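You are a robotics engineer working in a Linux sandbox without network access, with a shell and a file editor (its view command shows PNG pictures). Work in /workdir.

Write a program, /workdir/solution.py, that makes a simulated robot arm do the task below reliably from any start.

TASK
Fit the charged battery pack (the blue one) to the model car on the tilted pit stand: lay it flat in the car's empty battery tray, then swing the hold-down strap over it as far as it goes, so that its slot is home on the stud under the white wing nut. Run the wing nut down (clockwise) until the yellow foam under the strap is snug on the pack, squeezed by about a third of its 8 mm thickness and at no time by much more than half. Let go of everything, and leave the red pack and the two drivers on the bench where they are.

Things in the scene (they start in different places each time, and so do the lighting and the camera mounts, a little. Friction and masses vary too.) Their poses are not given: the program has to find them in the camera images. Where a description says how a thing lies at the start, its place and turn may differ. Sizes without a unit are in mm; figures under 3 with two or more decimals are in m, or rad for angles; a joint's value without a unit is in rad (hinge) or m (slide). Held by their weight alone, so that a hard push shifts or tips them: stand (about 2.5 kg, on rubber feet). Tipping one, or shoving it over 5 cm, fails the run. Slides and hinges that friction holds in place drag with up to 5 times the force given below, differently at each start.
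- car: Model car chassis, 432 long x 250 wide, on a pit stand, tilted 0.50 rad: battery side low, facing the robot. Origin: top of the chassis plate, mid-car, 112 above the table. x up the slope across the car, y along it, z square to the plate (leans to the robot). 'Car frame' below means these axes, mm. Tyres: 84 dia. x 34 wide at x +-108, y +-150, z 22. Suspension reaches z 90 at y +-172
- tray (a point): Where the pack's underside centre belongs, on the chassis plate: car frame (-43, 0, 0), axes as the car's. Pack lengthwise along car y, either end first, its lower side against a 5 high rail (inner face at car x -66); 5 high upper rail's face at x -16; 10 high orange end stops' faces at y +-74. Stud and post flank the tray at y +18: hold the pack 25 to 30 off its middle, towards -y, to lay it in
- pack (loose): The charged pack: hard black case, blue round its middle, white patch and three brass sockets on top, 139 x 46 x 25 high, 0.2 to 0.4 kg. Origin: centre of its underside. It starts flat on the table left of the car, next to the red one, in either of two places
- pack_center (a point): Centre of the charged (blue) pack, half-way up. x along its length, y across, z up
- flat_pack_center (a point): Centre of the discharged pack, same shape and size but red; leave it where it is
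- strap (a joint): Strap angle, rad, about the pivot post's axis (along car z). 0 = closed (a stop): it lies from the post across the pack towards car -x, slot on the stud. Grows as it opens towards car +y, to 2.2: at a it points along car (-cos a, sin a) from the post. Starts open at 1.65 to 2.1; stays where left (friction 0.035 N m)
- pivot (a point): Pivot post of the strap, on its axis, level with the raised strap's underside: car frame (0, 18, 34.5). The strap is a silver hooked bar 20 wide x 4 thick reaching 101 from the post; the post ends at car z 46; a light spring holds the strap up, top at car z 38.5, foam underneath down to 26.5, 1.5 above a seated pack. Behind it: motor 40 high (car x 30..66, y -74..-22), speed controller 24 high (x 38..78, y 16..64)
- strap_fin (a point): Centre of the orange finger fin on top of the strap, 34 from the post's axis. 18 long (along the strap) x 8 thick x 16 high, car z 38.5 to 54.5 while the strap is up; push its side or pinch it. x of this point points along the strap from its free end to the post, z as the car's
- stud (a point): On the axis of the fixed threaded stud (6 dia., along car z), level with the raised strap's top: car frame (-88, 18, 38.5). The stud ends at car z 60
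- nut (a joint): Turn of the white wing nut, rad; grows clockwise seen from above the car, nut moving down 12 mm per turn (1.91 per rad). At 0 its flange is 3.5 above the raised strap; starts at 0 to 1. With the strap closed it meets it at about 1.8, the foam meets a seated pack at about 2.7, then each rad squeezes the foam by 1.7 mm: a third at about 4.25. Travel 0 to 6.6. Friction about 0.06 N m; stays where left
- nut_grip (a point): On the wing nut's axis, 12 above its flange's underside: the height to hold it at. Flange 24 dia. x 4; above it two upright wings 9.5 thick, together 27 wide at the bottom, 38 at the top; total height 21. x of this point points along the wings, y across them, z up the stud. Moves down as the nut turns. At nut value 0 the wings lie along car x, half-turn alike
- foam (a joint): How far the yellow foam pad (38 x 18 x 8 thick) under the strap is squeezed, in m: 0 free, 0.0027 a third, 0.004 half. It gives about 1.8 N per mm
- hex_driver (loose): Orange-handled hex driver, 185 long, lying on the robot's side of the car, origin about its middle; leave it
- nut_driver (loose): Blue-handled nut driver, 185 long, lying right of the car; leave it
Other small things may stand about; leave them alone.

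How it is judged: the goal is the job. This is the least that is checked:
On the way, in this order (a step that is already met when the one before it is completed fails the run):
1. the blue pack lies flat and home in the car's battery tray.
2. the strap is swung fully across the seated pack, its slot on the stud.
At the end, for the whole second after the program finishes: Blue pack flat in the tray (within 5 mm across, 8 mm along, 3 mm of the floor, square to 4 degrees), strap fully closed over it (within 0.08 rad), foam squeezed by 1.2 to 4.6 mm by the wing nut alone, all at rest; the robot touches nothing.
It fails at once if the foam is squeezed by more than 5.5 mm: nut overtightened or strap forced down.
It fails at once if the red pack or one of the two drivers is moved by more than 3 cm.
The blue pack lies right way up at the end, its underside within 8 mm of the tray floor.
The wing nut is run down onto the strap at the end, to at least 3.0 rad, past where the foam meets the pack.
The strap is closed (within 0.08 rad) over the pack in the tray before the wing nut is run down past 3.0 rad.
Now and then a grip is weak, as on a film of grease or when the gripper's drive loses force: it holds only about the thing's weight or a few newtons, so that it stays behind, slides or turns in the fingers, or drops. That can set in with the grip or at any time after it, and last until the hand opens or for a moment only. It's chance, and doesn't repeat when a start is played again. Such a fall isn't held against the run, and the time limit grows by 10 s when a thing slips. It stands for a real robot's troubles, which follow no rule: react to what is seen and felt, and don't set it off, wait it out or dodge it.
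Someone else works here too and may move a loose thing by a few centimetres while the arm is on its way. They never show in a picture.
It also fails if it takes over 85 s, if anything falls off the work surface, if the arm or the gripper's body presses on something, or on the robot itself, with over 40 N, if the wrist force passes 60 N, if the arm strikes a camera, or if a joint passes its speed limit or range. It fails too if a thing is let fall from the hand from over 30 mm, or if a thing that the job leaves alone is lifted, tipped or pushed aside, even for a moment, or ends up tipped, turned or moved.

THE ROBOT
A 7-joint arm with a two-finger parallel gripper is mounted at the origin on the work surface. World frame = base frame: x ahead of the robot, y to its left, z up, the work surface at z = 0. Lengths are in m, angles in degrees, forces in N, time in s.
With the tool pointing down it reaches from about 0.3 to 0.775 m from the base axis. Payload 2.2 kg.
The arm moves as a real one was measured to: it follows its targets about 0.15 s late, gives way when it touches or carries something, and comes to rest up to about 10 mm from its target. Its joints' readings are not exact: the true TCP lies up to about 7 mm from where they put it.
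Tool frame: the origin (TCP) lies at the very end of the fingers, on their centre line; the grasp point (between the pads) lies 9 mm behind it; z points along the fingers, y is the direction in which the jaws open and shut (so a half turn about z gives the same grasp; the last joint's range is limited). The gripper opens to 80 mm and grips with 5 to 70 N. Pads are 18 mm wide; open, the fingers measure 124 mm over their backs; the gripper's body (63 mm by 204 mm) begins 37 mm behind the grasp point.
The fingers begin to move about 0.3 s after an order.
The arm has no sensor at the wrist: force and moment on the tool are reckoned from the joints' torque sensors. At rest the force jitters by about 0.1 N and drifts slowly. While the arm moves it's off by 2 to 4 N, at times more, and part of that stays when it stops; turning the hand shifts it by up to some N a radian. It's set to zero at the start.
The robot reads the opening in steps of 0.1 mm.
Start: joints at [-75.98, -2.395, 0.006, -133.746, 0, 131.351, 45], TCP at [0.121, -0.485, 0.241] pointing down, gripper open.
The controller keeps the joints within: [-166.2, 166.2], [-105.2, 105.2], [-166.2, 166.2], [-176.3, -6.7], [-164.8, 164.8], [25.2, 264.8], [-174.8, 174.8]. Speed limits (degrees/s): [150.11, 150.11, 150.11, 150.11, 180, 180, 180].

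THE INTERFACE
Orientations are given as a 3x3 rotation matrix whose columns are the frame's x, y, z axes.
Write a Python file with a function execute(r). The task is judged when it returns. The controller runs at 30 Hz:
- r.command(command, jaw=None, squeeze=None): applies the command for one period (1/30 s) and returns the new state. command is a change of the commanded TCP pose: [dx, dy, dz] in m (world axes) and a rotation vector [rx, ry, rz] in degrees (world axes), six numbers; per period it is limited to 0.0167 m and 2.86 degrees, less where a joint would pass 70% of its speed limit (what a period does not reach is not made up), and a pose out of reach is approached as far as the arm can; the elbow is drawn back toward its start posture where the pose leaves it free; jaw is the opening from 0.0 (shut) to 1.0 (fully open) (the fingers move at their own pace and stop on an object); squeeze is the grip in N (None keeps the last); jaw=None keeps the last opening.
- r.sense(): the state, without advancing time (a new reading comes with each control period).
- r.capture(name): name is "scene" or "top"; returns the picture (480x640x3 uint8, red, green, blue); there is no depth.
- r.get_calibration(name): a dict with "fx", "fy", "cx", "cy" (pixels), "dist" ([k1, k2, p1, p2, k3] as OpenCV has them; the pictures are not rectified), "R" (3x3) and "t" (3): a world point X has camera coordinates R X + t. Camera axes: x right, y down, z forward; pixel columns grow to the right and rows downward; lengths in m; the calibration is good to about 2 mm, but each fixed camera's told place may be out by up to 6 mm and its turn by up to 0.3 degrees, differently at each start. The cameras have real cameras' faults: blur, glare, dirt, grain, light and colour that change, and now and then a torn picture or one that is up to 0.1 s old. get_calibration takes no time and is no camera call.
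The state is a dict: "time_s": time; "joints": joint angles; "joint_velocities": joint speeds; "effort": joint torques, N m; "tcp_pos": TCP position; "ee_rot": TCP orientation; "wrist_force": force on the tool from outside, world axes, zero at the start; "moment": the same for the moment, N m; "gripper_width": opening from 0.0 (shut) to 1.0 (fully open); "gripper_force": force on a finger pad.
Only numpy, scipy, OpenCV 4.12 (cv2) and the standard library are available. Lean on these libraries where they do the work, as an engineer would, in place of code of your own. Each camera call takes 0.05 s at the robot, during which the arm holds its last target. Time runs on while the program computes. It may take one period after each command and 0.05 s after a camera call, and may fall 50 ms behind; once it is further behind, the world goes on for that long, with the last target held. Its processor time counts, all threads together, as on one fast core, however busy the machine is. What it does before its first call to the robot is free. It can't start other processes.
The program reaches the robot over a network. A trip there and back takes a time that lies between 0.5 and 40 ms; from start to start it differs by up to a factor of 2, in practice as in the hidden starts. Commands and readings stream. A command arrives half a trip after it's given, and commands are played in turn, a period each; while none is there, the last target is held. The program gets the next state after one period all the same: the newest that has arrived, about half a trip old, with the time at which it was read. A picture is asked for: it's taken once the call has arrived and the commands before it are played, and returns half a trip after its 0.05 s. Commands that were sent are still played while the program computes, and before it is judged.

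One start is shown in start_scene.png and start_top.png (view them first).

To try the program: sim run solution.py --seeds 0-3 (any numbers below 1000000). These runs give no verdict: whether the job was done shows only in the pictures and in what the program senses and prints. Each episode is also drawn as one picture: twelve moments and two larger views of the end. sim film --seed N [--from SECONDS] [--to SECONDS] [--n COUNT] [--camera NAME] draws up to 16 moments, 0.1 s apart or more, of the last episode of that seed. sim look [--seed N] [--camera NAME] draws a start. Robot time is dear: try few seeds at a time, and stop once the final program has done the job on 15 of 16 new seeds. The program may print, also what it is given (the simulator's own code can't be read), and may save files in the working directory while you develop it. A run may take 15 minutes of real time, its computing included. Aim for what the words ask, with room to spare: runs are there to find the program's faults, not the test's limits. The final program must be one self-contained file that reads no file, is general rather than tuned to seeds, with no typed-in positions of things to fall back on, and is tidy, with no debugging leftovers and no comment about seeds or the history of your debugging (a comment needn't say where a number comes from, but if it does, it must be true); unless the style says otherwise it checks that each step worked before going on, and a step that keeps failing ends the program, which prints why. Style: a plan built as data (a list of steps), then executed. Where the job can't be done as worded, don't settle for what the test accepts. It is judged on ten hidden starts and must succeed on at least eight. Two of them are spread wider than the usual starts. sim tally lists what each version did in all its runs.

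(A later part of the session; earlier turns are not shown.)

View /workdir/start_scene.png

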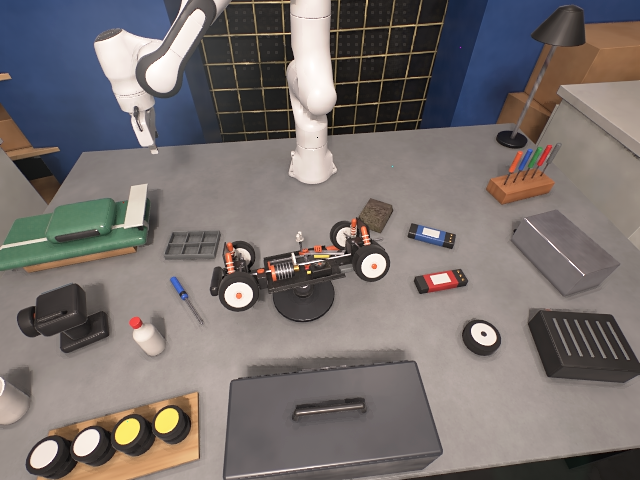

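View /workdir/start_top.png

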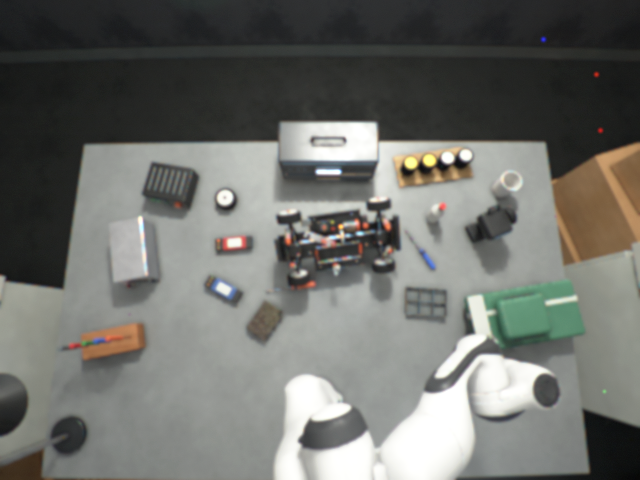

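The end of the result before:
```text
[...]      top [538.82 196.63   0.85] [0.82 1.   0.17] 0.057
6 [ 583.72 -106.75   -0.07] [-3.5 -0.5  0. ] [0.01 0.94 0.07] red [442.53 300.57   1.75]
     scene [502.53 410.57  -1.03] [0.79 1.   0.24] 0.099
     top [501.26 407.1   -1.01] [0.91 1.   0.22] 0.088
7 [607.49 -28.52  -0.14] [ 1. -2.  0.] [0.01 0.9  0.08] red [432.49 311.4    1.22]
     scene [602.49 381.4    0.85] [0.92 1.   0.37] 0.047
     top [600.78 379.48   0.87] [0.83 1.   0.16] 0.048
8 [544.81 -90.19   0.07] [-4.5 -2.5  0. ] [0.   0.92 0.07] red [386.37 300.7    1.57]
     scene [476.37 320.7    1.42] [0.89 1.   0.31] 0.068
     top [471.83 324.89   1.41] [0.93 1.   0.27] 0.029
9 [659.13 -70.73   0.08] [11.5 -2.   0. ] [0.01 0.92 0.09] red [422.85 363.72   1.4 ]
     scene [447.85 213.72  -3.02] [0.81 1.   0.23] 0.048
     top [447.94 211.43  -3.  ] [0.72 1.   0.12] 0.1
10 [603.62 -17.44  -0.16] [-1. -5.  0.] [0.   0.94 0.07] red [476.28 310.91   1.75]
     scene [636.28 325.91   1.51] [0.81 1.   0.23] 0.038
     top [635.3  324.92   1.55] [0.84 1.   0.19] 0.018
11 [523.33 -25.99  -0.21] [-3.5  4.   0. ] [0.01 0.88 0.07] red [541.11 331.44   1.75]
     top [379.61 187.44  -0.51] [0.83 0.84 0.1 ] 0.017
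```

```bash
cd /workdir; cat > src/z_log.py <<'E'

import pickle as _pk
_execute = execute
class _Spy:
    def __init__(s, r): s.r=r; s.log=[]; s.pics=[]
    def command(s, c, jaw=None, squeeze=None):
        st=s.r.command(c, jaw=jaw, squeeze=squeeze); s.log.append((np.array(c),jaw,st)); return st
    def sense(s): return s.r.sense()
    def get_calibration(s,n): return s.r.get_calibration(n)
    def capture(s,n):
        im=s.r.capture(n); s.pics.append((n,s.r.sense(),im)); return im
def execute(r):
    s=_Spy(r); cal={n:r.get_calibration(n) for n in CAMERAS}; s0=r.sense()
    try: _execute(s)
    finally:
        k='%d'%(abs(cal['top']['t'][0])*1e7); print('key',k)
        _pk.dump(dict(cal=cal,log=s.log,pics=s.pics,s0=s0),open('data/g_%s.pkl'%k,'wb'))
E
cat > go.sh <<'E'
#!/bin/bash
# go.sh seeds files...
S=$1; shift; cat "$@" src/z_log.py > dev.py
sim run dev.py --seeds $S > out.txt 2>&1
awk '/^seed/{s=$2;gsub(":","",s)} / key /{system("mv data/g_"$2".pkl data/r"s".pkl")}' out.txt
grep -v " key " out.txt
E
chmod +x go.sh
cat > e1.py <<'E'
def execute(r):
    V=[View(n,r.get_calibration(n),[r.capture(n) for _ in range(3)]) for n in CAMERAS]
    a=car_from_wheels(V[0]);b=car_from_orange_parts(V[1],a);car=car_pose(*(a+b)/2);print((a+b)/2)
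    s=r.sense();cur=[Pose(s['tcp_pos']*1e3,s['ee_rot'])]
    def mv(g,T,w=0,jaw=None):
        n=int(T*30);u=np.linspace(0,1,n+1);u=u*u*(3-2*u);rv=turn_between(cur[0].rot,g.rot)
        for d in np.diff(u): s=r.command(np.r_[(g.pos-cur[0].pos)*d*1e-3,np.degrees(rv)*d],jaw=jaw,squeeze=30)
        for i in range(int(w*30)): s=r.command(np.zeros(6))
        cur[0]=g; print(round(s['time_s'],1),car.to_local(g.pos).round(1),car.to_local(s['tcp_pos']*1e3).round(1),np.degrees(turn_between(g.rot,s['ee_rot'])@car.rot).round(2),(s['wrist_force']@car.rot).round(1))
        return s
    R=pointing_down(np.pi/2); P=lambda *p:car.child(p,R)
    mv(P(-41,-35,170),3.2,1,0)
    mv(P(-41,-35,100),1,1)
    for p in((-61,-35,100),(-41,-35,100),(-41,-55,100),(-41,-35,100)): mv(P(*p),1.5,.5)
    s=mv(P(-41,-35,25),1.5,.5); e=car.to_local(s['tcp_pos']*1e3)-[-41,-35,25]
    for p in((-41,-35,-12),(-70,-35,-8),(-41,-35,-8),(-41,-80,-8),(-41,-45,-8),(-41,-45,60)): mv(P(*(p-e)),2,.4)
E
./go.sh 3 src/a_vision.py e1.py
cat > pl.py <<'E'
import sys,pickle
exec(open('src/a_vision.py').read())
def plot(t,rows,fn='pics/p.png',W=1700,H=170):
    im=np.full((H*len(rows)+20,W,3),255,np.uint8); X_=60+(t-t[0])/(t[-1]-t[0])*(W-70)
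    for k in np.arange(np.ceil(t[0]),t[-1],1 if t[-1]-t[0]<40 else 2):
        x=int(np.interp(k,t,X_));cv2.line(im,(x,0),(x,len(im)-15),(225,)*3);cv2.putText(im,'%d'%k,(x-5,len(im)-3),0,.4,(0,0,0))
    for i,(n,v) in enumerate(rows):
        v=np.array(v).reshape(len(t),-1);lo,hi=v.min(),v.max()+1e-9
        for f in np.linspace(0,1,5):
            y=int(i*H+H-8-f*(H-20));cv2.line(im,(60,y),(W,y),(225,)*3);cv2.putText(im,'%.2f'%(lo+f*(hi-lo)),(0,y+3),0,.4,(0,0,0))
        for c,col in zip(v.T,[(0,0,220),(0,150,0),(220,0,0),(0,0,0),(200,0,200),(0,160,200),(150,150,0)]): cv2.polylines(im,[np.c_[X_,i*H+H-8-(c-lo)/(hi-lo)*(H-20)].astype(np.int32)],False,col,1,cv2.LINE_AA)
        cv2.putText(im,n,(70,i*H+22),0,.5,(0,0,0))
    cv2.imwrite(fn,im)
def getrun(s):
    d=pickle.load(open(f'data/r{s}.pkl','rb'))
    V=[View(n,d['cal'][n],[p[2] for p in d['pics'] if p[0]==n][:3]) for n in CAMERAS]
    a=car_from_wheels(V[0]);b=car_from_orange_parts(V[1],a);return d,car_pose(*(a+b)/2),a,b
if __name__=='__main__':
    d,car,_,_=getrun(sys.argv[1]);L=d['log'];g=lambda k:np.array([l[2][k] for l in L]);t=g('time_s');m=(t>float(sys.argv[2]))&(t<float(sys.argv[3]))
    C=np.array([l[0] for l in L]);c=car.to_local((d['s0']['tcp_pos']+C[:,:3].cumsum(0))*1e3);p=car.to_local(g('tcp_pos')*1e3)
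    R=d['s0']['ee_rot'];E=[]
    for k,l in zip(C,L): R=turn(np.radians(k[3:]))@R;E.append(np.degrees(turn_between(R,l[2]['ee_rot'])@car.rot))
    rows=[('xyz'[i]+' cmd,meas',np.c_[c[:,i],p[:,i]]) for i in range(3)]+[('meas-cmd',p-c),('roterr',np.array(E)),('F car',g('wrist_force')@car.rot),('M tool',np.einsum('ni,nij->nj',g('moment'),g('ee_rot'))),('grip w,f',np.c_[g('gripper_width')*80,g('gripper_force')])]
    plot(t[m],[(n,v[m]) for n,v in rows])
E
python3 pl.py 3 6 40
```

View /workdir/pics/p.png

```text
seed 3: ran (33.22 s, 0.93 s of it while the program computed)
  peaks (forces smoothed over 0.04 s; joint_speed as a share of its limit): {'wrist_N': 29.14, 'joint_speed': 0.35}
  printed:
    [ 6.04364592e+02 -7.37775695e+01  1.98354583e-03]
    5.5 [-41. -35. 170.] [-46.3 -34.3 172.6] [ 0.53  0.99 -0.42] [-3.4 -0.7 -0.4]
    7.5 [-41. -35. 100.] [-44.9 -32.5 101.1] [ 1.27  0.79 -0.53] [-3.5 -1.8  0.3]
    9.5 [-61. -35. 100.] [-61.4 -33.2  98.8] [ 1.32  0.7  -0.43] [-1.6 -0.8 -1.1]
    11.5 [-41. -35. 100.] [-44.6 -34.1 101.3] [0.74 0.32 0.27] [-4.  -1.7 -1.5]
    13.5 [-41. -55. 100.] [-44.3 -54.1 103.9] [-0.17 -0.07 -1.06] [-3.4 -0.1 -1.8]
    15.5 [-41. -35. 100.] [-41.7 -34.7 101.2] [0.93 0.18 0.17] [-3.3 -3.9 -1.1]
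    17.5 [-41. -35.  25.] [-41.9 -34.1  27.7] [1.22 0.63 0.35] [-3.  -0.8 -0.3]
    19.9 [-40.1 -35.9 -14.7] [-45.8 -33.3   2. ] [0.72 1.01 0.42] [-9.6  2.1 28.2]
    22.3 [-69.1 -35.9 -10.7] [-49.8 -33.4   1.8] [-0.05 -1.12  0.6 ] [10.6  1.6 11.1]
    24.7 [-40.1 -35.9 -10.7] [-49.1 -33.4   2. ] [ 0.06 -0.26  0.26] [-8.8  2.9 21. ]
    27.1 [-40.1 -80.9 -10.7] [-41.7 -67.    0.2] [ 0.05 -0.12 -0.32] [-2.9  9.4  8. ]
    29.5 [-40.1 -45.9 -10.7] [-41.6 -65.5   0. ] [-0.83  0.24  0.29] [ -5.4 -11.5  15.5]
    31.9 [-40.1 -45.9  57.3] [-38.1 -46.6  52.2] [ 0.36 -0.77  0.16] [-1.9 -2.5 -2. ]
seed 3 drawn, picture: /workdir/pics/film_13_3.png
1 run
```

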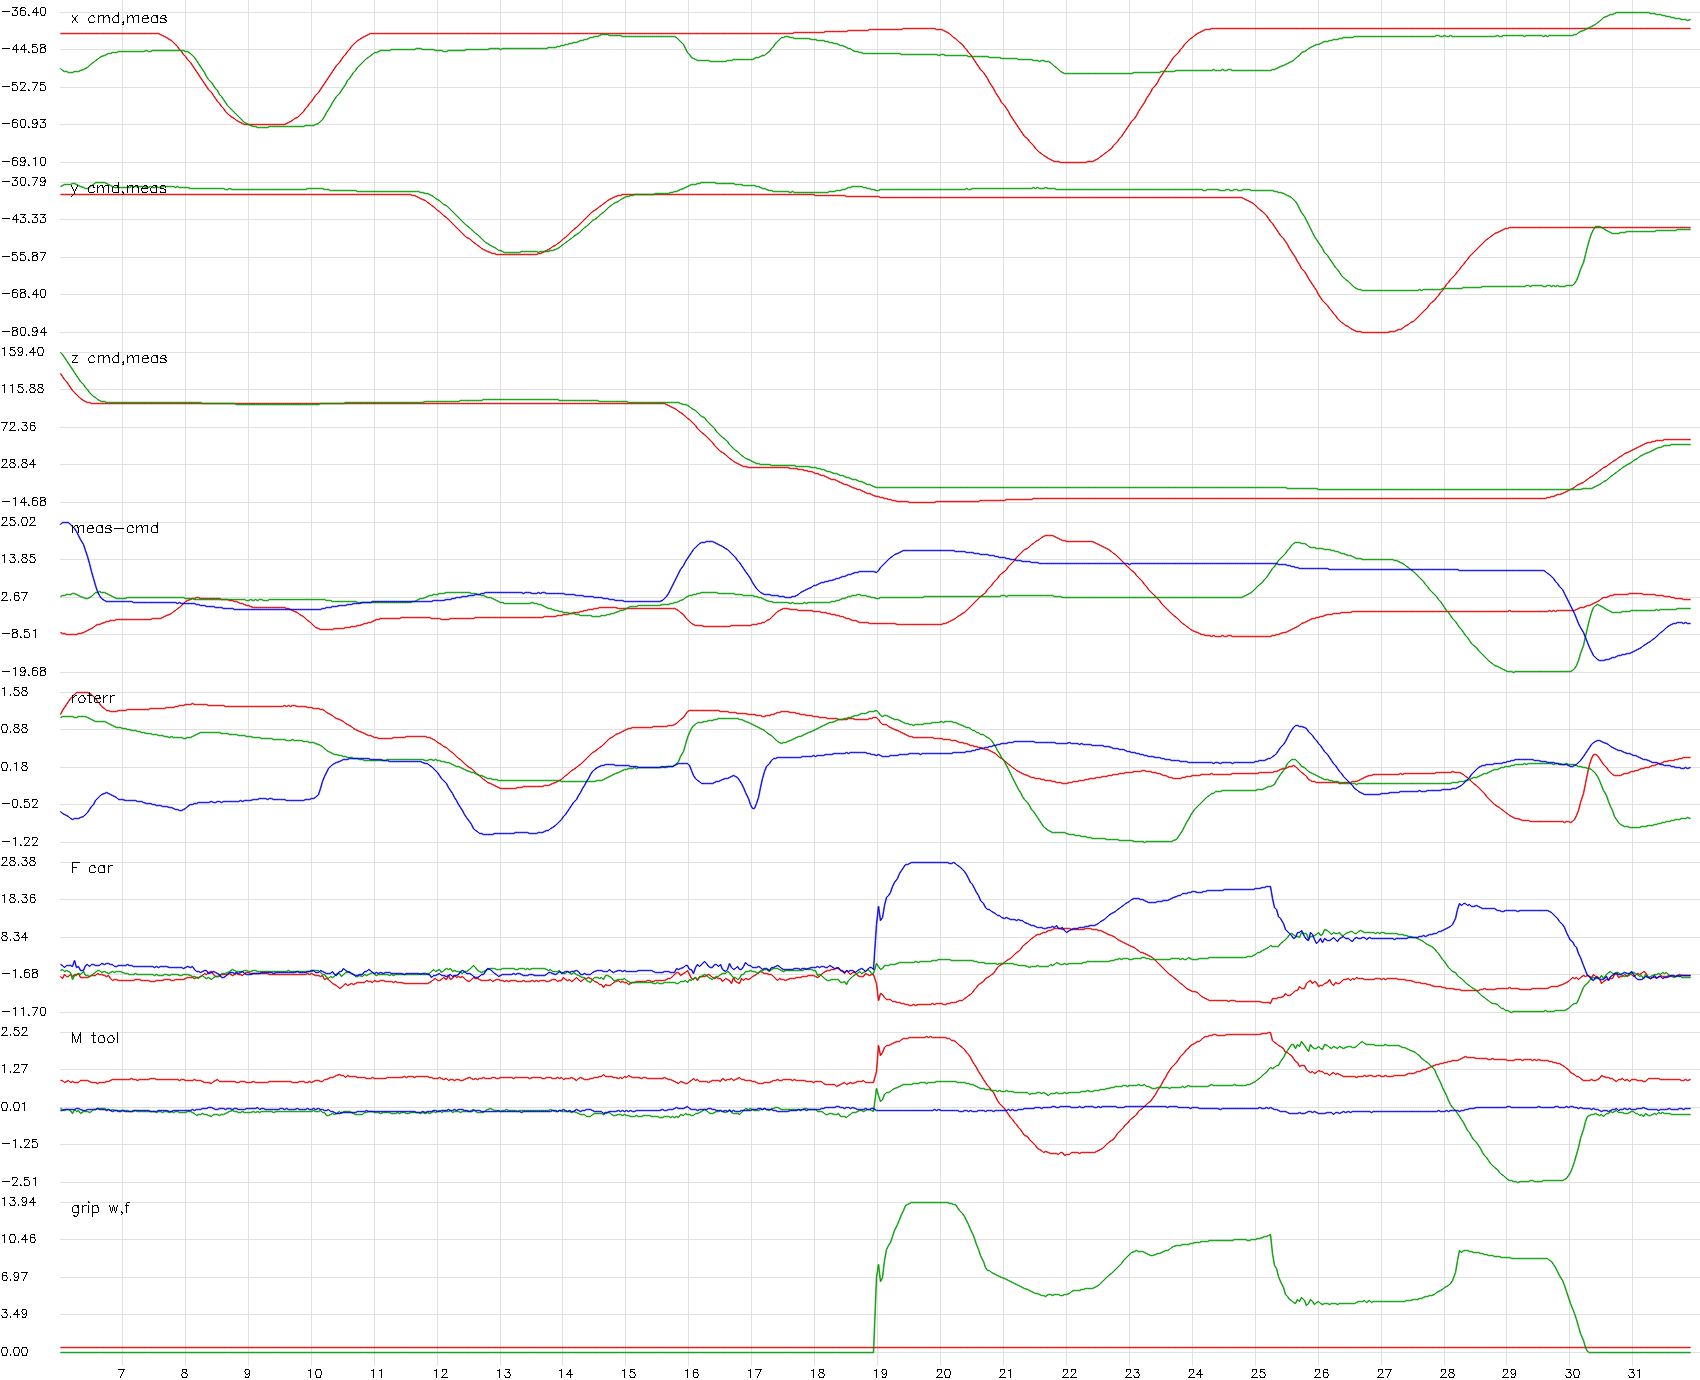

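```bash
cd /workdir; cat > src/b_arm.py <<'E'

# ---------------------------------------------------------------- the arm

PERIOD = 1 / 30
FULL_OPENING = 80.0
LINKS = [(0, 333, 0), (0, 0, -1), (0, 316, 1), (82.5, 0, 1), (-82.5, 384, -1), (0, 0, 1), (88, 0, 1)]


class Arm:
    """Moves the TCP along smooth paths, trimming out the arm's friction and sag as it goes."""

    def __init__(self, robot):
        self.robot = robot
        self.state = robot.sense()
        self.goal = self.sent = self.expected = self.pose
        self.in_transit = deque([self.goal] * 3, maxlen=3)
        self.trim = np.zeros(6)
        self.jaw, self.squeeze = 1.0, 20.0

    @property
    def pose(self):
        return Pose(1000 * np.asarray(self.state["tcp_pos"]), np.asarray(self.state["ee_rot"]))

    @property
    def force(self):
        return np.asarray(self.state["wrist_force"])

    @property
    def pad_force(self):
        return self.state["gripper_force"]

    @property
    def opening(self):
        return FULL_OPENING * self.state["gripper_width"]

    def tick(self, goal=None, firm=1.0):
        """One control period. `firm` scales the position trim: 0 leaves the arm compliant."""
        self.goal = goal or self.goal
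        self.in_transit.append(self.goal)
        late, was, now = self.in_transit[0], self.expected, self.pose
        self.expected = Pose(was.pos + 0.33 * (late.pos - was.pos), turn(0.33 * turn_between(was.rot, late.rot)) @ was.rot)
        error = np.r_[firm * (self.expected.pos - now.pos), turn_between(now.rot, self.expected.rot)]
        most = np.repeat([6.0, 0.02], 3)
        self.trim = np.clip(self.trim + 4.0 * PERIOD * np.clip(error, -most, most), -3 * most, 3 * most)
        step = self.goal.pos + self.trim[:3] - self.sent.pos
        twist = turn_between(self.sent.rot, turn(self.trim[3:]) @ self.goal.rot)
        step *= 16 / max(16, np.linalg.norm(step))
        twist *= 0.049 / max(0.049, np.linalg.norm(twist))
        self.sent = Pose(self.sent.pos + step, turn(twist) @ self.sent.rot)
        self.state = self.robot.command(np.r_[step / 1000, np.degrees(twist)], jaw=self.jaw, squeeze=self.squeeze)

    def wait(self, duration, firm=1.0):
        for _ in range(round(duration / PERIOD)):
            self.tick(firm=firm)

    def follow(self, path, duration, stop=None, firm=1.0, ramp=0.4):
        """Run along path(0..1), easing in and out. True if `stop` ended it early."""
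        count = max(int(duration / PERIOD), 2)
        phase = (np.arange(count) + 0.5) / count
        speed = np.sin(np.minimum(np.minimum(phase, 1 - phase) / ramp, 1) * np.pi / 2) ** 2
        for share in np.cumsum(speed) / speed.sum():
            self.tick(path(share), firm)
            if stop and stop():
                return True
        return False

    def move(self, goal, speed=250.0, stop=None):
        """Go straight to `goal`, turning the hand the way that the last joint's range allows."""
        start = self.goal
        spin = self.heading(goal) - self.heading(start)
        lean = turn_between(turn(spin * Z) @ start.rot, goal.rot)
        distance = np.linalg.norm(goal.pos - start.pos)
        duration = 0.25 + max(distance / speed, np.hypot(spin, np.linalg.norm(lean)) / 0.95)
        return self.follow(lambda s: Pose(start.pos + s * (goal.pos - start.pos),
                                          turn(s * lean) @ turn(s * spin * Z) @ start.rot), duration, stop, ramp=0.35)

    @staticmethod
    def heading(pose):
        """The tool's yaw, counted so that it jumps only beyond the last joint's range."""
        middle = np.arctan2(pose.pos[1], pose.pos[0]) + np.pi / 4
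        return middle + (pose.yaw - middle + np.pi) % (2 * np.pi) - np.pi

    def settle(self, within=0.7, patience=1.2):
        calm = 0
        for _ in range(round(patience / PERIOD)):
            self.tick()
            calm = calm + 1 if np.linalg.norm(self.pose.pos - self.goal.pos) < within else 0
            if calm == 4:
                break

    def rebase(self):
        """Take the place where the TCP has been stopped as the goal."""
        self.goal = self.expected = Pose(self.pose.pos, self.goal.rot)
        self.in_transit.extend([self.goal] * 3)

    def creep(self, direction, distance, stop, speed=15.0):
        """Advance at an even pace until `stop`. True if it came within `distance`."""
        start = self.goal
        return self.follow(lambda s: start.shifted(s * distance * direction), distance / speed, stop, ramp=0.05)

    def set_jaws(self, opening, squeeze=None):
        self.jaw, self.squeeze = opening / FULL_OPENING, squeeze or self.squeeze

    def work_jaws(self, opening, squeeze=None):
        """Order an opening and wait, compliant, until the fingers have stopped."""
        self.set_jaws(opening, squeeze)
        self.wait(0.35, firm=0)
        recent = deque(maxlen=6)
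        for _ in range(75):
            self.tick(firm=0)
            recent.append(self.opening)
            if len(recent) == recent.maxlen and np.ptp(recent) < 0.15:
                break

    def solids(self):
        """The fingers, the hand and the arm's links as convex point clouds in the world."""
        tool, half = self.pose, self.opening / 2
        solids = [tool.to_world(np.vstack([grid([-10, 10], [side * half, side * (half + 9)], [1]),
                                           grid([-12, 12], [side * half, side * (half + 24)], [-46])]))
                  for side in (-1, 1)]
        solids.append(tool.to_world(np.vstack([grid([-22, 22], [-102, 102], [-46]),
                                               grid([-32, 32], [-102, 102], [-112])])))
        link, joints = Pose(np.zeros(3), np.eye(3)), []
        for (a, d, quarter), angle in zip(LINKS, np.radians(self.state["joints"])):
            link = link.child(a * X, turn(quarter * np.pi / 2 * X)).child(d * Z, turn(angle * Z))
            joints.append(link.pos)
        ball = grid(*[[-1, -0.4, 0.4, 1]] * 3)
        ball /= np.linalg.norm(ball, axis=1, keepdims=True)
        limbs = [(joints[0], joints[2], 75), (joints[3], joints[4], 65), (joints[4], joints[6], 55),
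                 (link.to_world(-40 * Z), link.to_world(80 * Z), 50)]
        return solids + [np.vstack([a + radius * ball, b + radius * ball]) for a, b, radius in limbs]

    def look(self, name):
        view = View(name, self.robot.get_calibration(name), [self.robot.capture(name) for _ in range(3)])
        view.hide(self.solids())
        return view

E
cat > e1.py <<'E'
def execute(r):
    A=Arm(r);V=[A.look(n) for n in CAMERAS]
    a=car_from_wheels(V[0]);b=car_from_orange_parts(V[1],a);car=car_pose(*(a+b)/2);print(a)
    R=pointing_down(np.pi/2); P=lambda *p:car.child(p,R)
    A.set_jaws(0);A.move(P(-41,-45,160));A.move(P(-41,-45,18),150);A.settle(1.5)
    def touch(d,L):
        ok=A.creep(car.rot@d,L,lambda:A.pad_force>.3);p=car.to_local(A.pose.pos);print(round(A.state['time_s'],1),d,ok,p.round(1));A.rebase();return p
    z=touch(-Z,35)[2]
    for p,d in(((-45,-45,2.5),-X),((-37,-45,2.5),X),((-41,-52,4),-Y),((-41,-55,6),-Z),((-41,-30,6),-Z),((-41,50,6),-Z),((-41,52,4),Y),((-45,50,2.5),-X)):
        A.move(P(*(p+z*Z)),80);A.settle();touch(d,30)
    A.move(P(-41,50,10));A.move(P(-41,50,150));print(car_from_wheels(A.look('scene')))
E
./go.sh 3 src/a_vision.py src/b_arm.py e1.py; python3 pl.py 3 6 40
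```

View /workdir/pics/p.png

```text
seed 3: ran (30.83 s, 1.79 s of it while the program computed)
  peaks (forces smoothed over 0.04 s; joint_speed as a share of its limit): {'wrist_N': 19.97, 'joint_speed': 0.65}
  printed:
    [ 6.03114592e+02 -7.17775695e+01  1.98354583e-03]
    8.0 [-0. -0. -1.] True [-40.3 -43.5   1.9]
    9.5 [-1. -0. -0.] True [-47.3 -45.8   2.4]
    12.0 [1. 0. 0.] True [-26.4 -45.2   4.8]
    14.4 [-0. -1. -0.] True [-41.6 -65.2   5.5]
    16.7 [-0. -0. -1.] True [-45.4 -54.9   1.9]
    19.2 [-0. -0. -1.] True [-42.3 -29.8   1.4]
    22.1 [-0. -0. -1.] True [-41.   50.6   2.1]
    25.6 [0. 1. 0.] False [-40.8  80.2   6.2]
    27.4 [-1. -0. -0.] True [-46.4  50.6   5.4]
    [ 6.00382705e+02 -2.91174567e+01 -4.69673088e-01]
seed 3 drawn, picture: /workdir/pics/film_14_3.png
1 run
```

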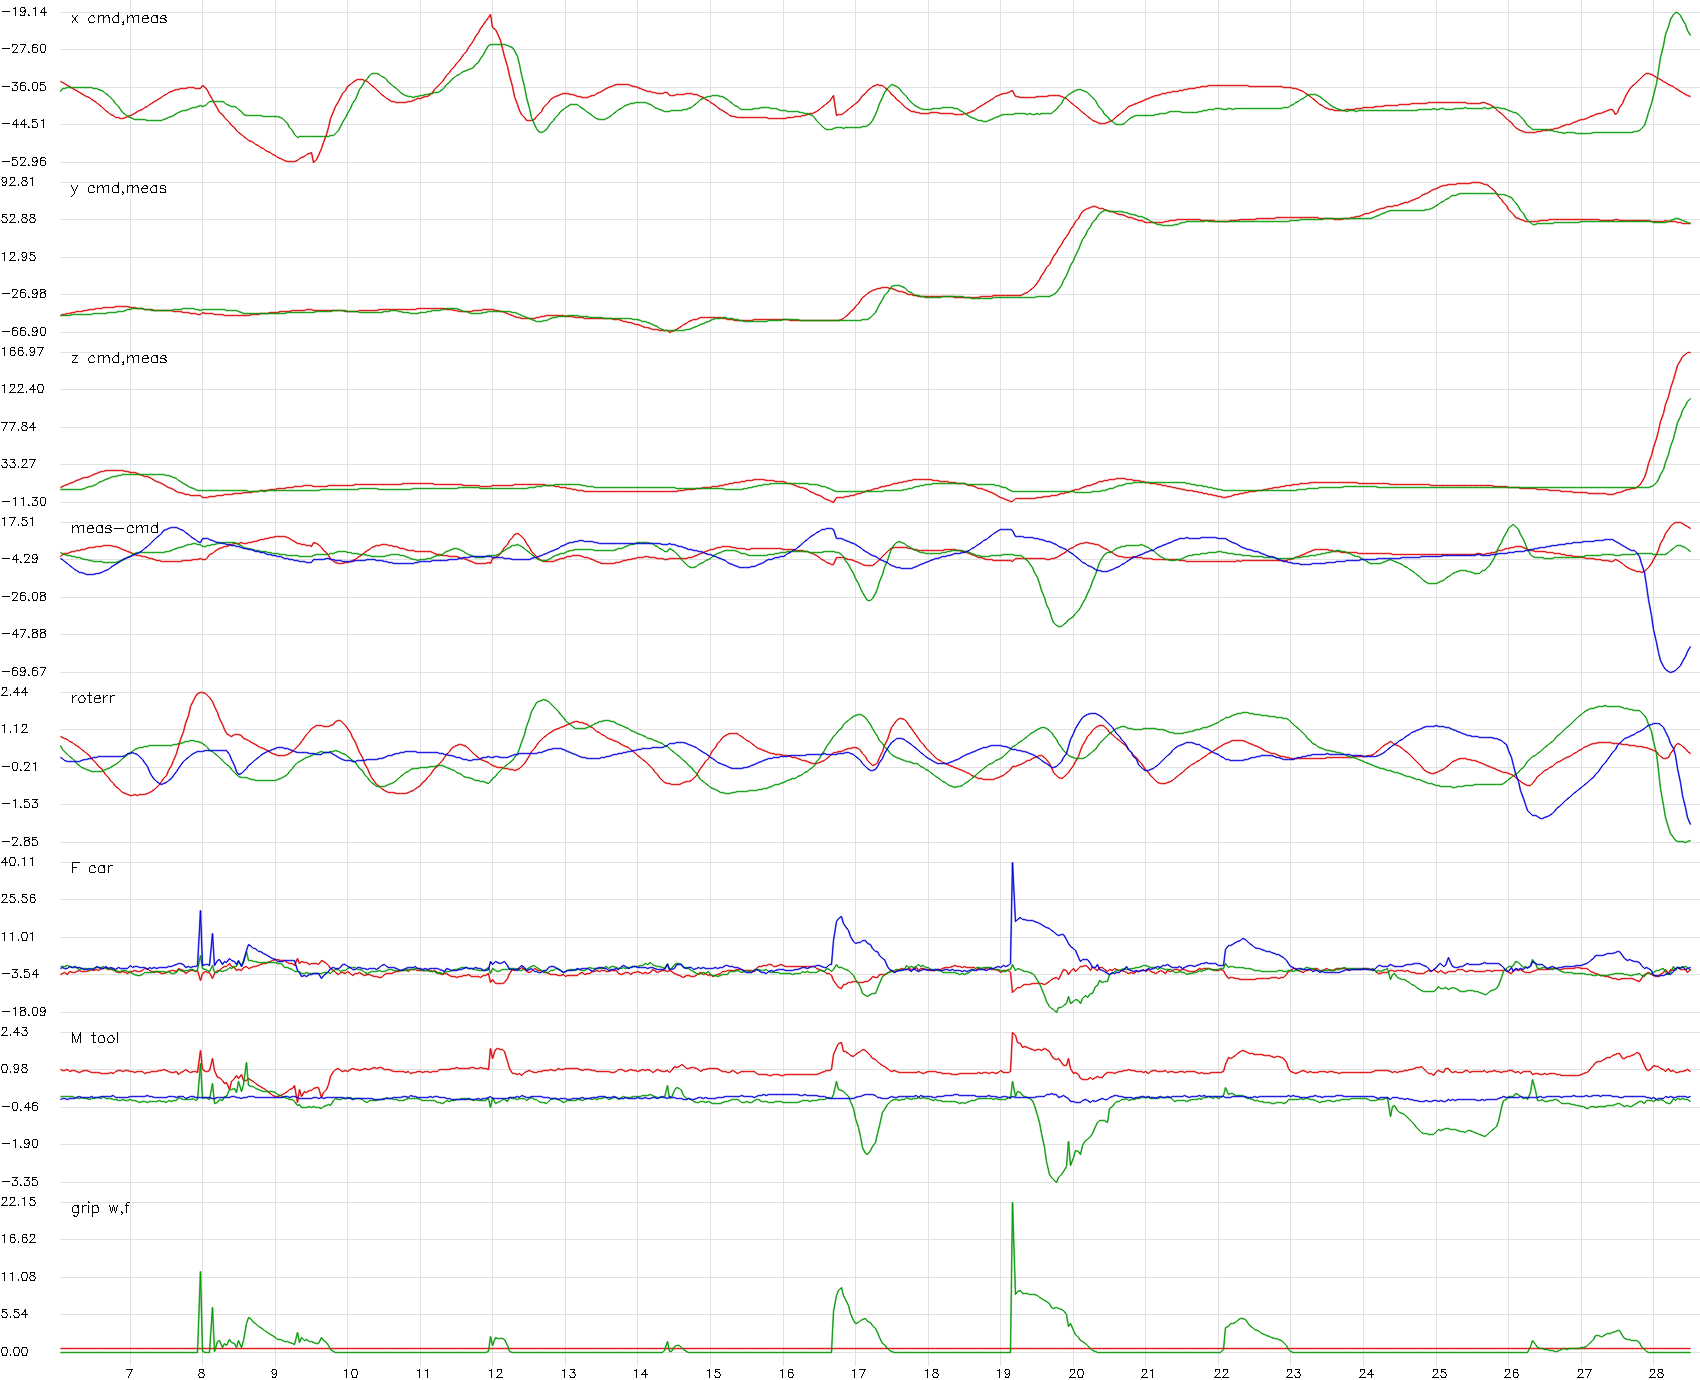

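```bash
cd /workdir; cat > id.py <<'E'
from pl import *
np.set_printoptions(precision=3,suppress=True,linewidth=200)
LINKS = [(0, 333, 0), (0, 0, -1), (0, 316, 1), (82.5, 0, 1), (-82.5, 384, -1), (0, 0, 1), (88, 0, 1)]
def fk(q):
    link,L=Pose(np.zeros(3),np.eye(3)),[]
    for (a,d,k),t in zip(LINKS,q): link=link.child(a*X,turn(k*np.pi/2*X)).child(d*Z,turn(t*Z));L.append(link)
    T=link.child(219.4*Z,turn(-np.pi/4*Z))
    return T,np.array([np.r_[np.cross(l.rot[:,2],T.pos-l.pos)*1e-3,l.rot[:,2]] for l in L]).T,L
def data(s):
    d=pickle.load(open(f'data/r{s}.pkl','rb'));L=d['log'];g=lambda k:np.array([l[2][k] for l in L]);t=g('time_s');q=np.radians(g('joints'));v=np.radians(g('joint_velocities'))
    R=d['s0']['ee_rot'];p=d['s0']['tcp_pos'].copy();E=[];Js=[];DX=[]
    for (k,_,s),qq in zip(L,q):
        R=turn(np.radians(k[3:]))@R;p+=k[:3];T,J,_=fk(qq);dx=np.r_[p-s['tcp_pos'],turn_between(s['ee_rot'],R)];E.append(np.linalg.pinv(J)@dx);Js.append(J);DX.append(dx)
    print(T.pos-s['tcp_pos']*1e3,turn_between(T.rot,s['ee_rot']))
    return t,q,v,np.array(E),np.array(Js),np.array(DX),g
if __name__=='__main__':
    t,q,v,E,Js,DX,g=data(sys.argv[1]);m=(t>float(sys.argv[2]))&(t<float(sys.argv[3]))
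    plot(t[m],[('j%d err, vel*.1 deg'%(i+1),np.degrees(np.c_[E[m,i],.1*v[m,i],0*t[m]])) for i in range(7)])
E
python3 id.py 3 5.5 19
```

View /workdir/pics/p.png

```text
[ 0.102 -0.001 -0.172] [ 0. -0. -0.]
```

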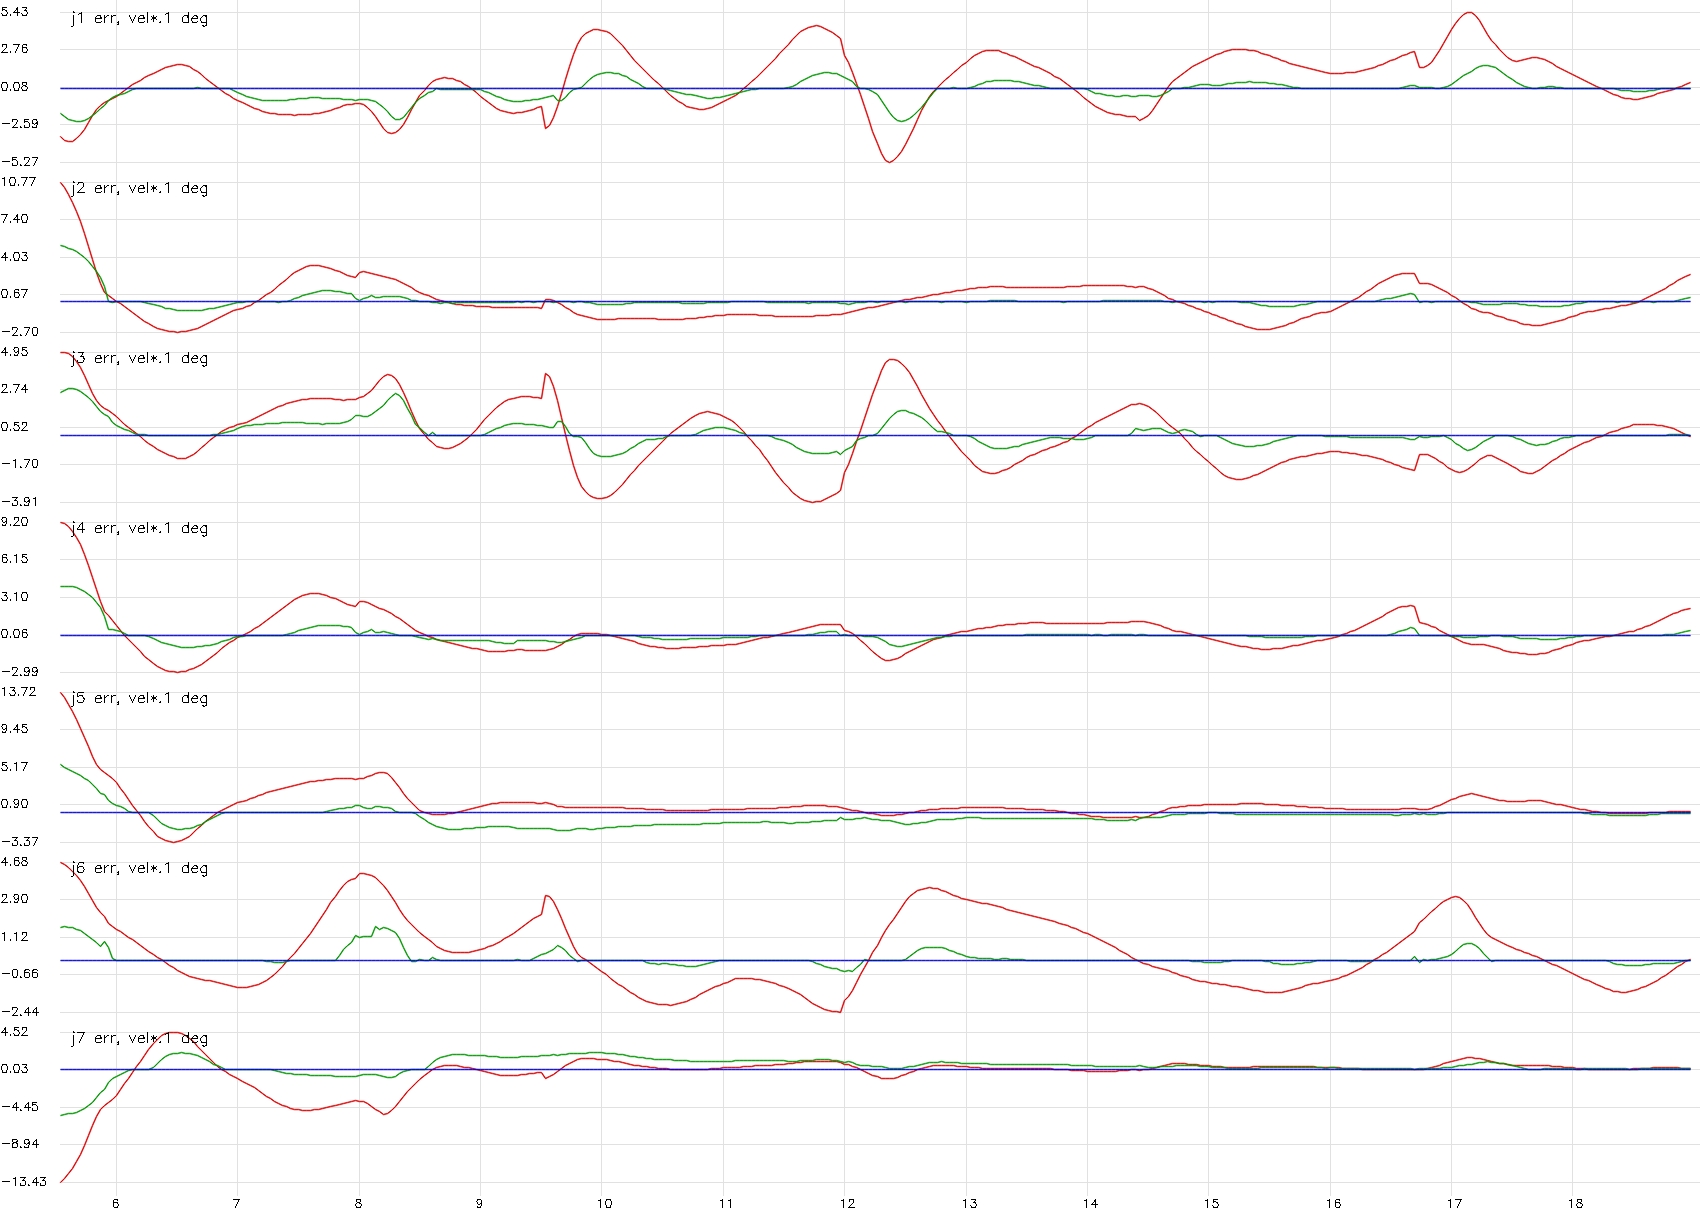

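```bash
cd /workdir; cp data/r3.pkl data/r9003.pkl; cat > id2.py <<'E'
from id import *
from scipy.optimize import nnls
t,q,v,E,Js,DX,g=data(9003)
for k in range(90,len(t),45): print(round(t[k],1),np.degrees(q[k]).round(0),np.linalg.svd(Js[k])[1][-2:])
mass=[4.97,.65,3.23,3.59,1.23,1.67,1.5];com=np.array([[0,0,-48],[-3,-29,3],[27,39,-66],[-53,104,27],[-12,41,-38],[60,-14,-10],[5,-2,100.]])
def Mq(q):
    T,J,L=fk(q);M=np.zeros((7,7));G=np.zeros(7)
    for i in range(7):
        c=L[i].to_world(com[i]);Jv=np.zeros((3,7));Jw=Jv.copy()
        for j in range(i+1): Jv[:,j]=np.cross(L[j].rot[:,2],c-L[j].pos)*1e-3;Jw[:,j]=L[j].rot[:,2]
        M+=mass[i]*Jv.T@Jv+[.02,.02,.03,.025,.025,.004,.006][i]*Jw.T@Jw;G+=9.81*mass[i]*Jv[2]
    return M,G
if __name__=='__main__':
  ef=g('effort');G=np.array([Mq(x)[1] for x in q]);m=(t>6)&(t<27.5)
  # regress the measured torque on the hybrid impedance law
  for lag in (0,1,2):
    for i in range(7):
        D=np.roll(DX,lag,0);xv=np.einsum('nij,nj->ni',Js,v)
        A=np.c_[np.roll(E,lag,0)[:,i],(Js[:,:3,i]*D[:,:3]).sum(1),(Js[:,3:,i]*D[:,3:]).sum(1),-v[:,i],-(Js[:,:3,i]*xv[:,:3]).sum(1),-np.tanh(v[:,i]/.01),G[:,i],t*0+1][m]
        c=np.linalg.lstsq(A,ef[m,i],rcond=1e-9)[0];print(lag,i,c,(A@c-ef[m,i]).std().round(2),ef[m,i].std().round(2))
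  tau=np.einsum('nji,nj->ni',Js,DX*[750,750,750,15,15,15]-xv*[37,37,37,2,2,2])+E*[40,30,50,25,35,25,10]-v*[4,6,5,5,3,2,1]
  m=(t>6)&(t<19)
  plot(t[m],[('j%d model tau, effort-g, vel'%(i+1),np.c_[tau[m,i],(ef-G)[m,i]-np.median((ef-G)[m,i]),np.tanh(v[m,i]*30)]) for i in range(7)],H=140)
E
python3 id2.py
```

View /workdir/pics/p.png

```text
[ 0.102 -0.001 -0.172] [ 0. -0. -0.]
4.4 [ -10.   -6.   -1. -151.   32.  171.  -85.] [0.23  0.087]
5.9 [ -12.   25.    8. -127.   82.  181. -133.] [0.23  0.047]
7.4 [ -16.   21.   13. -131.   77.  182. -128.] [0.227 0.045]
8.9 [ -29.   27.   26. -128.   74.  188. -130.] [0.216 0.033]
10.4 [ -30.   26.   25. -133.   48.  189. -104.] [0.223 0.075]
11.9 [ -31.   25.   23. -135.   29.  188.  -88.] [0.233 0.106]
13.4 [ -36.   25.   25. -138.   17.  190.  -78.] [0.24  0.124]
14.9 [ -38.   26.   24. -138.    7.  190.  -70.] [0.248 0.132]
16.4 [ -36.   24.   22. -139.    4.  189.  -67.] [0.244 0.127]
17.9 [ -29.   24.   18. -140.    2.  191.  -62.] [0.239 0.128]
19.4 [ -30.   25.   18. -139.    0.  190.  -60.] [0.238 0.132]
20.9 [  -5.   21.    5. -142.    8.  192.  -53.] [0.231 0.12 ]
22.4 [  -8.   23.    6. -141.    3.  192.  -52.] [0.232 0.13 ]
23.9 [  -7.   23.    5. -142.    2.  193.  -50.] [0.232 0.127]
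25.4 [   0.   22.    1. -141.    2.  192.  -47.] [0.231 0.127]
26.9 [  -8.   22.    5. -142.   -2.  192.  -47.] [0.232 0.126]
28.4 [ -19.    7.   16. -149.    0.  187.  -47.] [0.235 0.038]
0 0 [ 10.222 466.198 -13.704   2.498  19.336  -0.932   0.      0.714] 0.71 2.54
0 1 [ 29.424 620.415 -28.071   7.231  32.653  -0.151   1.015  -1.173] 0.53 2.11
0 2 [ 22.965 440.074 -16.203   1.109  12.984  -0.078   0.989   1.008] 0.74 2.42
0 3 [  4.6   458.412 -14.619   0.542  28.528  -0.343   1.078   0.573] 0.61 1.31
0 4 [  9.066 347.94   -0.743   0.885  11.547  -0.672   1.087  -0.608] 0.31 0.71
0 5 [  9.067 351.555  22.754   4.198  30.203  -0.119   1.352  -0.559] 0.23 0.83
0 6 [ 2.152  0.     7.176 -0.043 -0.    -0.247  5.149 -0.017] 0.09 0.25
1 0 [ 25.374 516.696 -12.536   5.828  34.706  -0.635   0.      0.422] 0.6 2.54
1 1 [ 38.23  618.598 -20.522   9.403  43.654  -0.091   1.032  -0.554] 0.45 2.11
1 2 [ 18.335 518.313 -16.953   0.115  35.176  -0.172   1.024   0.778] 0.67 2.42
1 3 [ 12.262 557.68  -19.218   3.31   46.276  -0.163   1.059   0.725] 0.54 1.31
1 4 [  9.338 378.234  -1.715   0.903  22.568  -0.672   1.107  -0.596] 0.31 0.71
1 5 [ 11.247 393.984  20.97    4.711  49.546  -0.096   1.326  -0.504] 0.22 0.83
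1 6 [ 2.057 -0.     7.008 -0.041 -0.    -0.25   9.434 -0.169] 0.09 0.25
2 0 [ 43.003 588.868  -6.21   10.204  51.645  -0.336   0.      0.082] 0.52 2.54
2 1 [ 44.313 615.572 -13.737  10.816  53.348  -0.078   1.054   0.214] 0.4 2.11
2 2 [  8.752 625.476 -15.035  -2.171  63.444  -0.338   1.086   0.414] 0.6 2.42
2 3 [ 18.468 655.468 -22.947   6.199  62.601  -0.031   1.034   0.98 ] 0.46 1.31
2 4 [  9.393 406.694  -2.019   0.853  32.512  -0.673   1.116  -0.583] 0.32 0.71
2 5 [ 13.437 435.486  18.697   5.097  66.471  -0.083   1.309  -0.469] 0.21 0.83
2 6 [ 1.899 -0.     6.815 -0.045 -0.    -0.256 13.672 -0.32 ] 0.09 0.25
```

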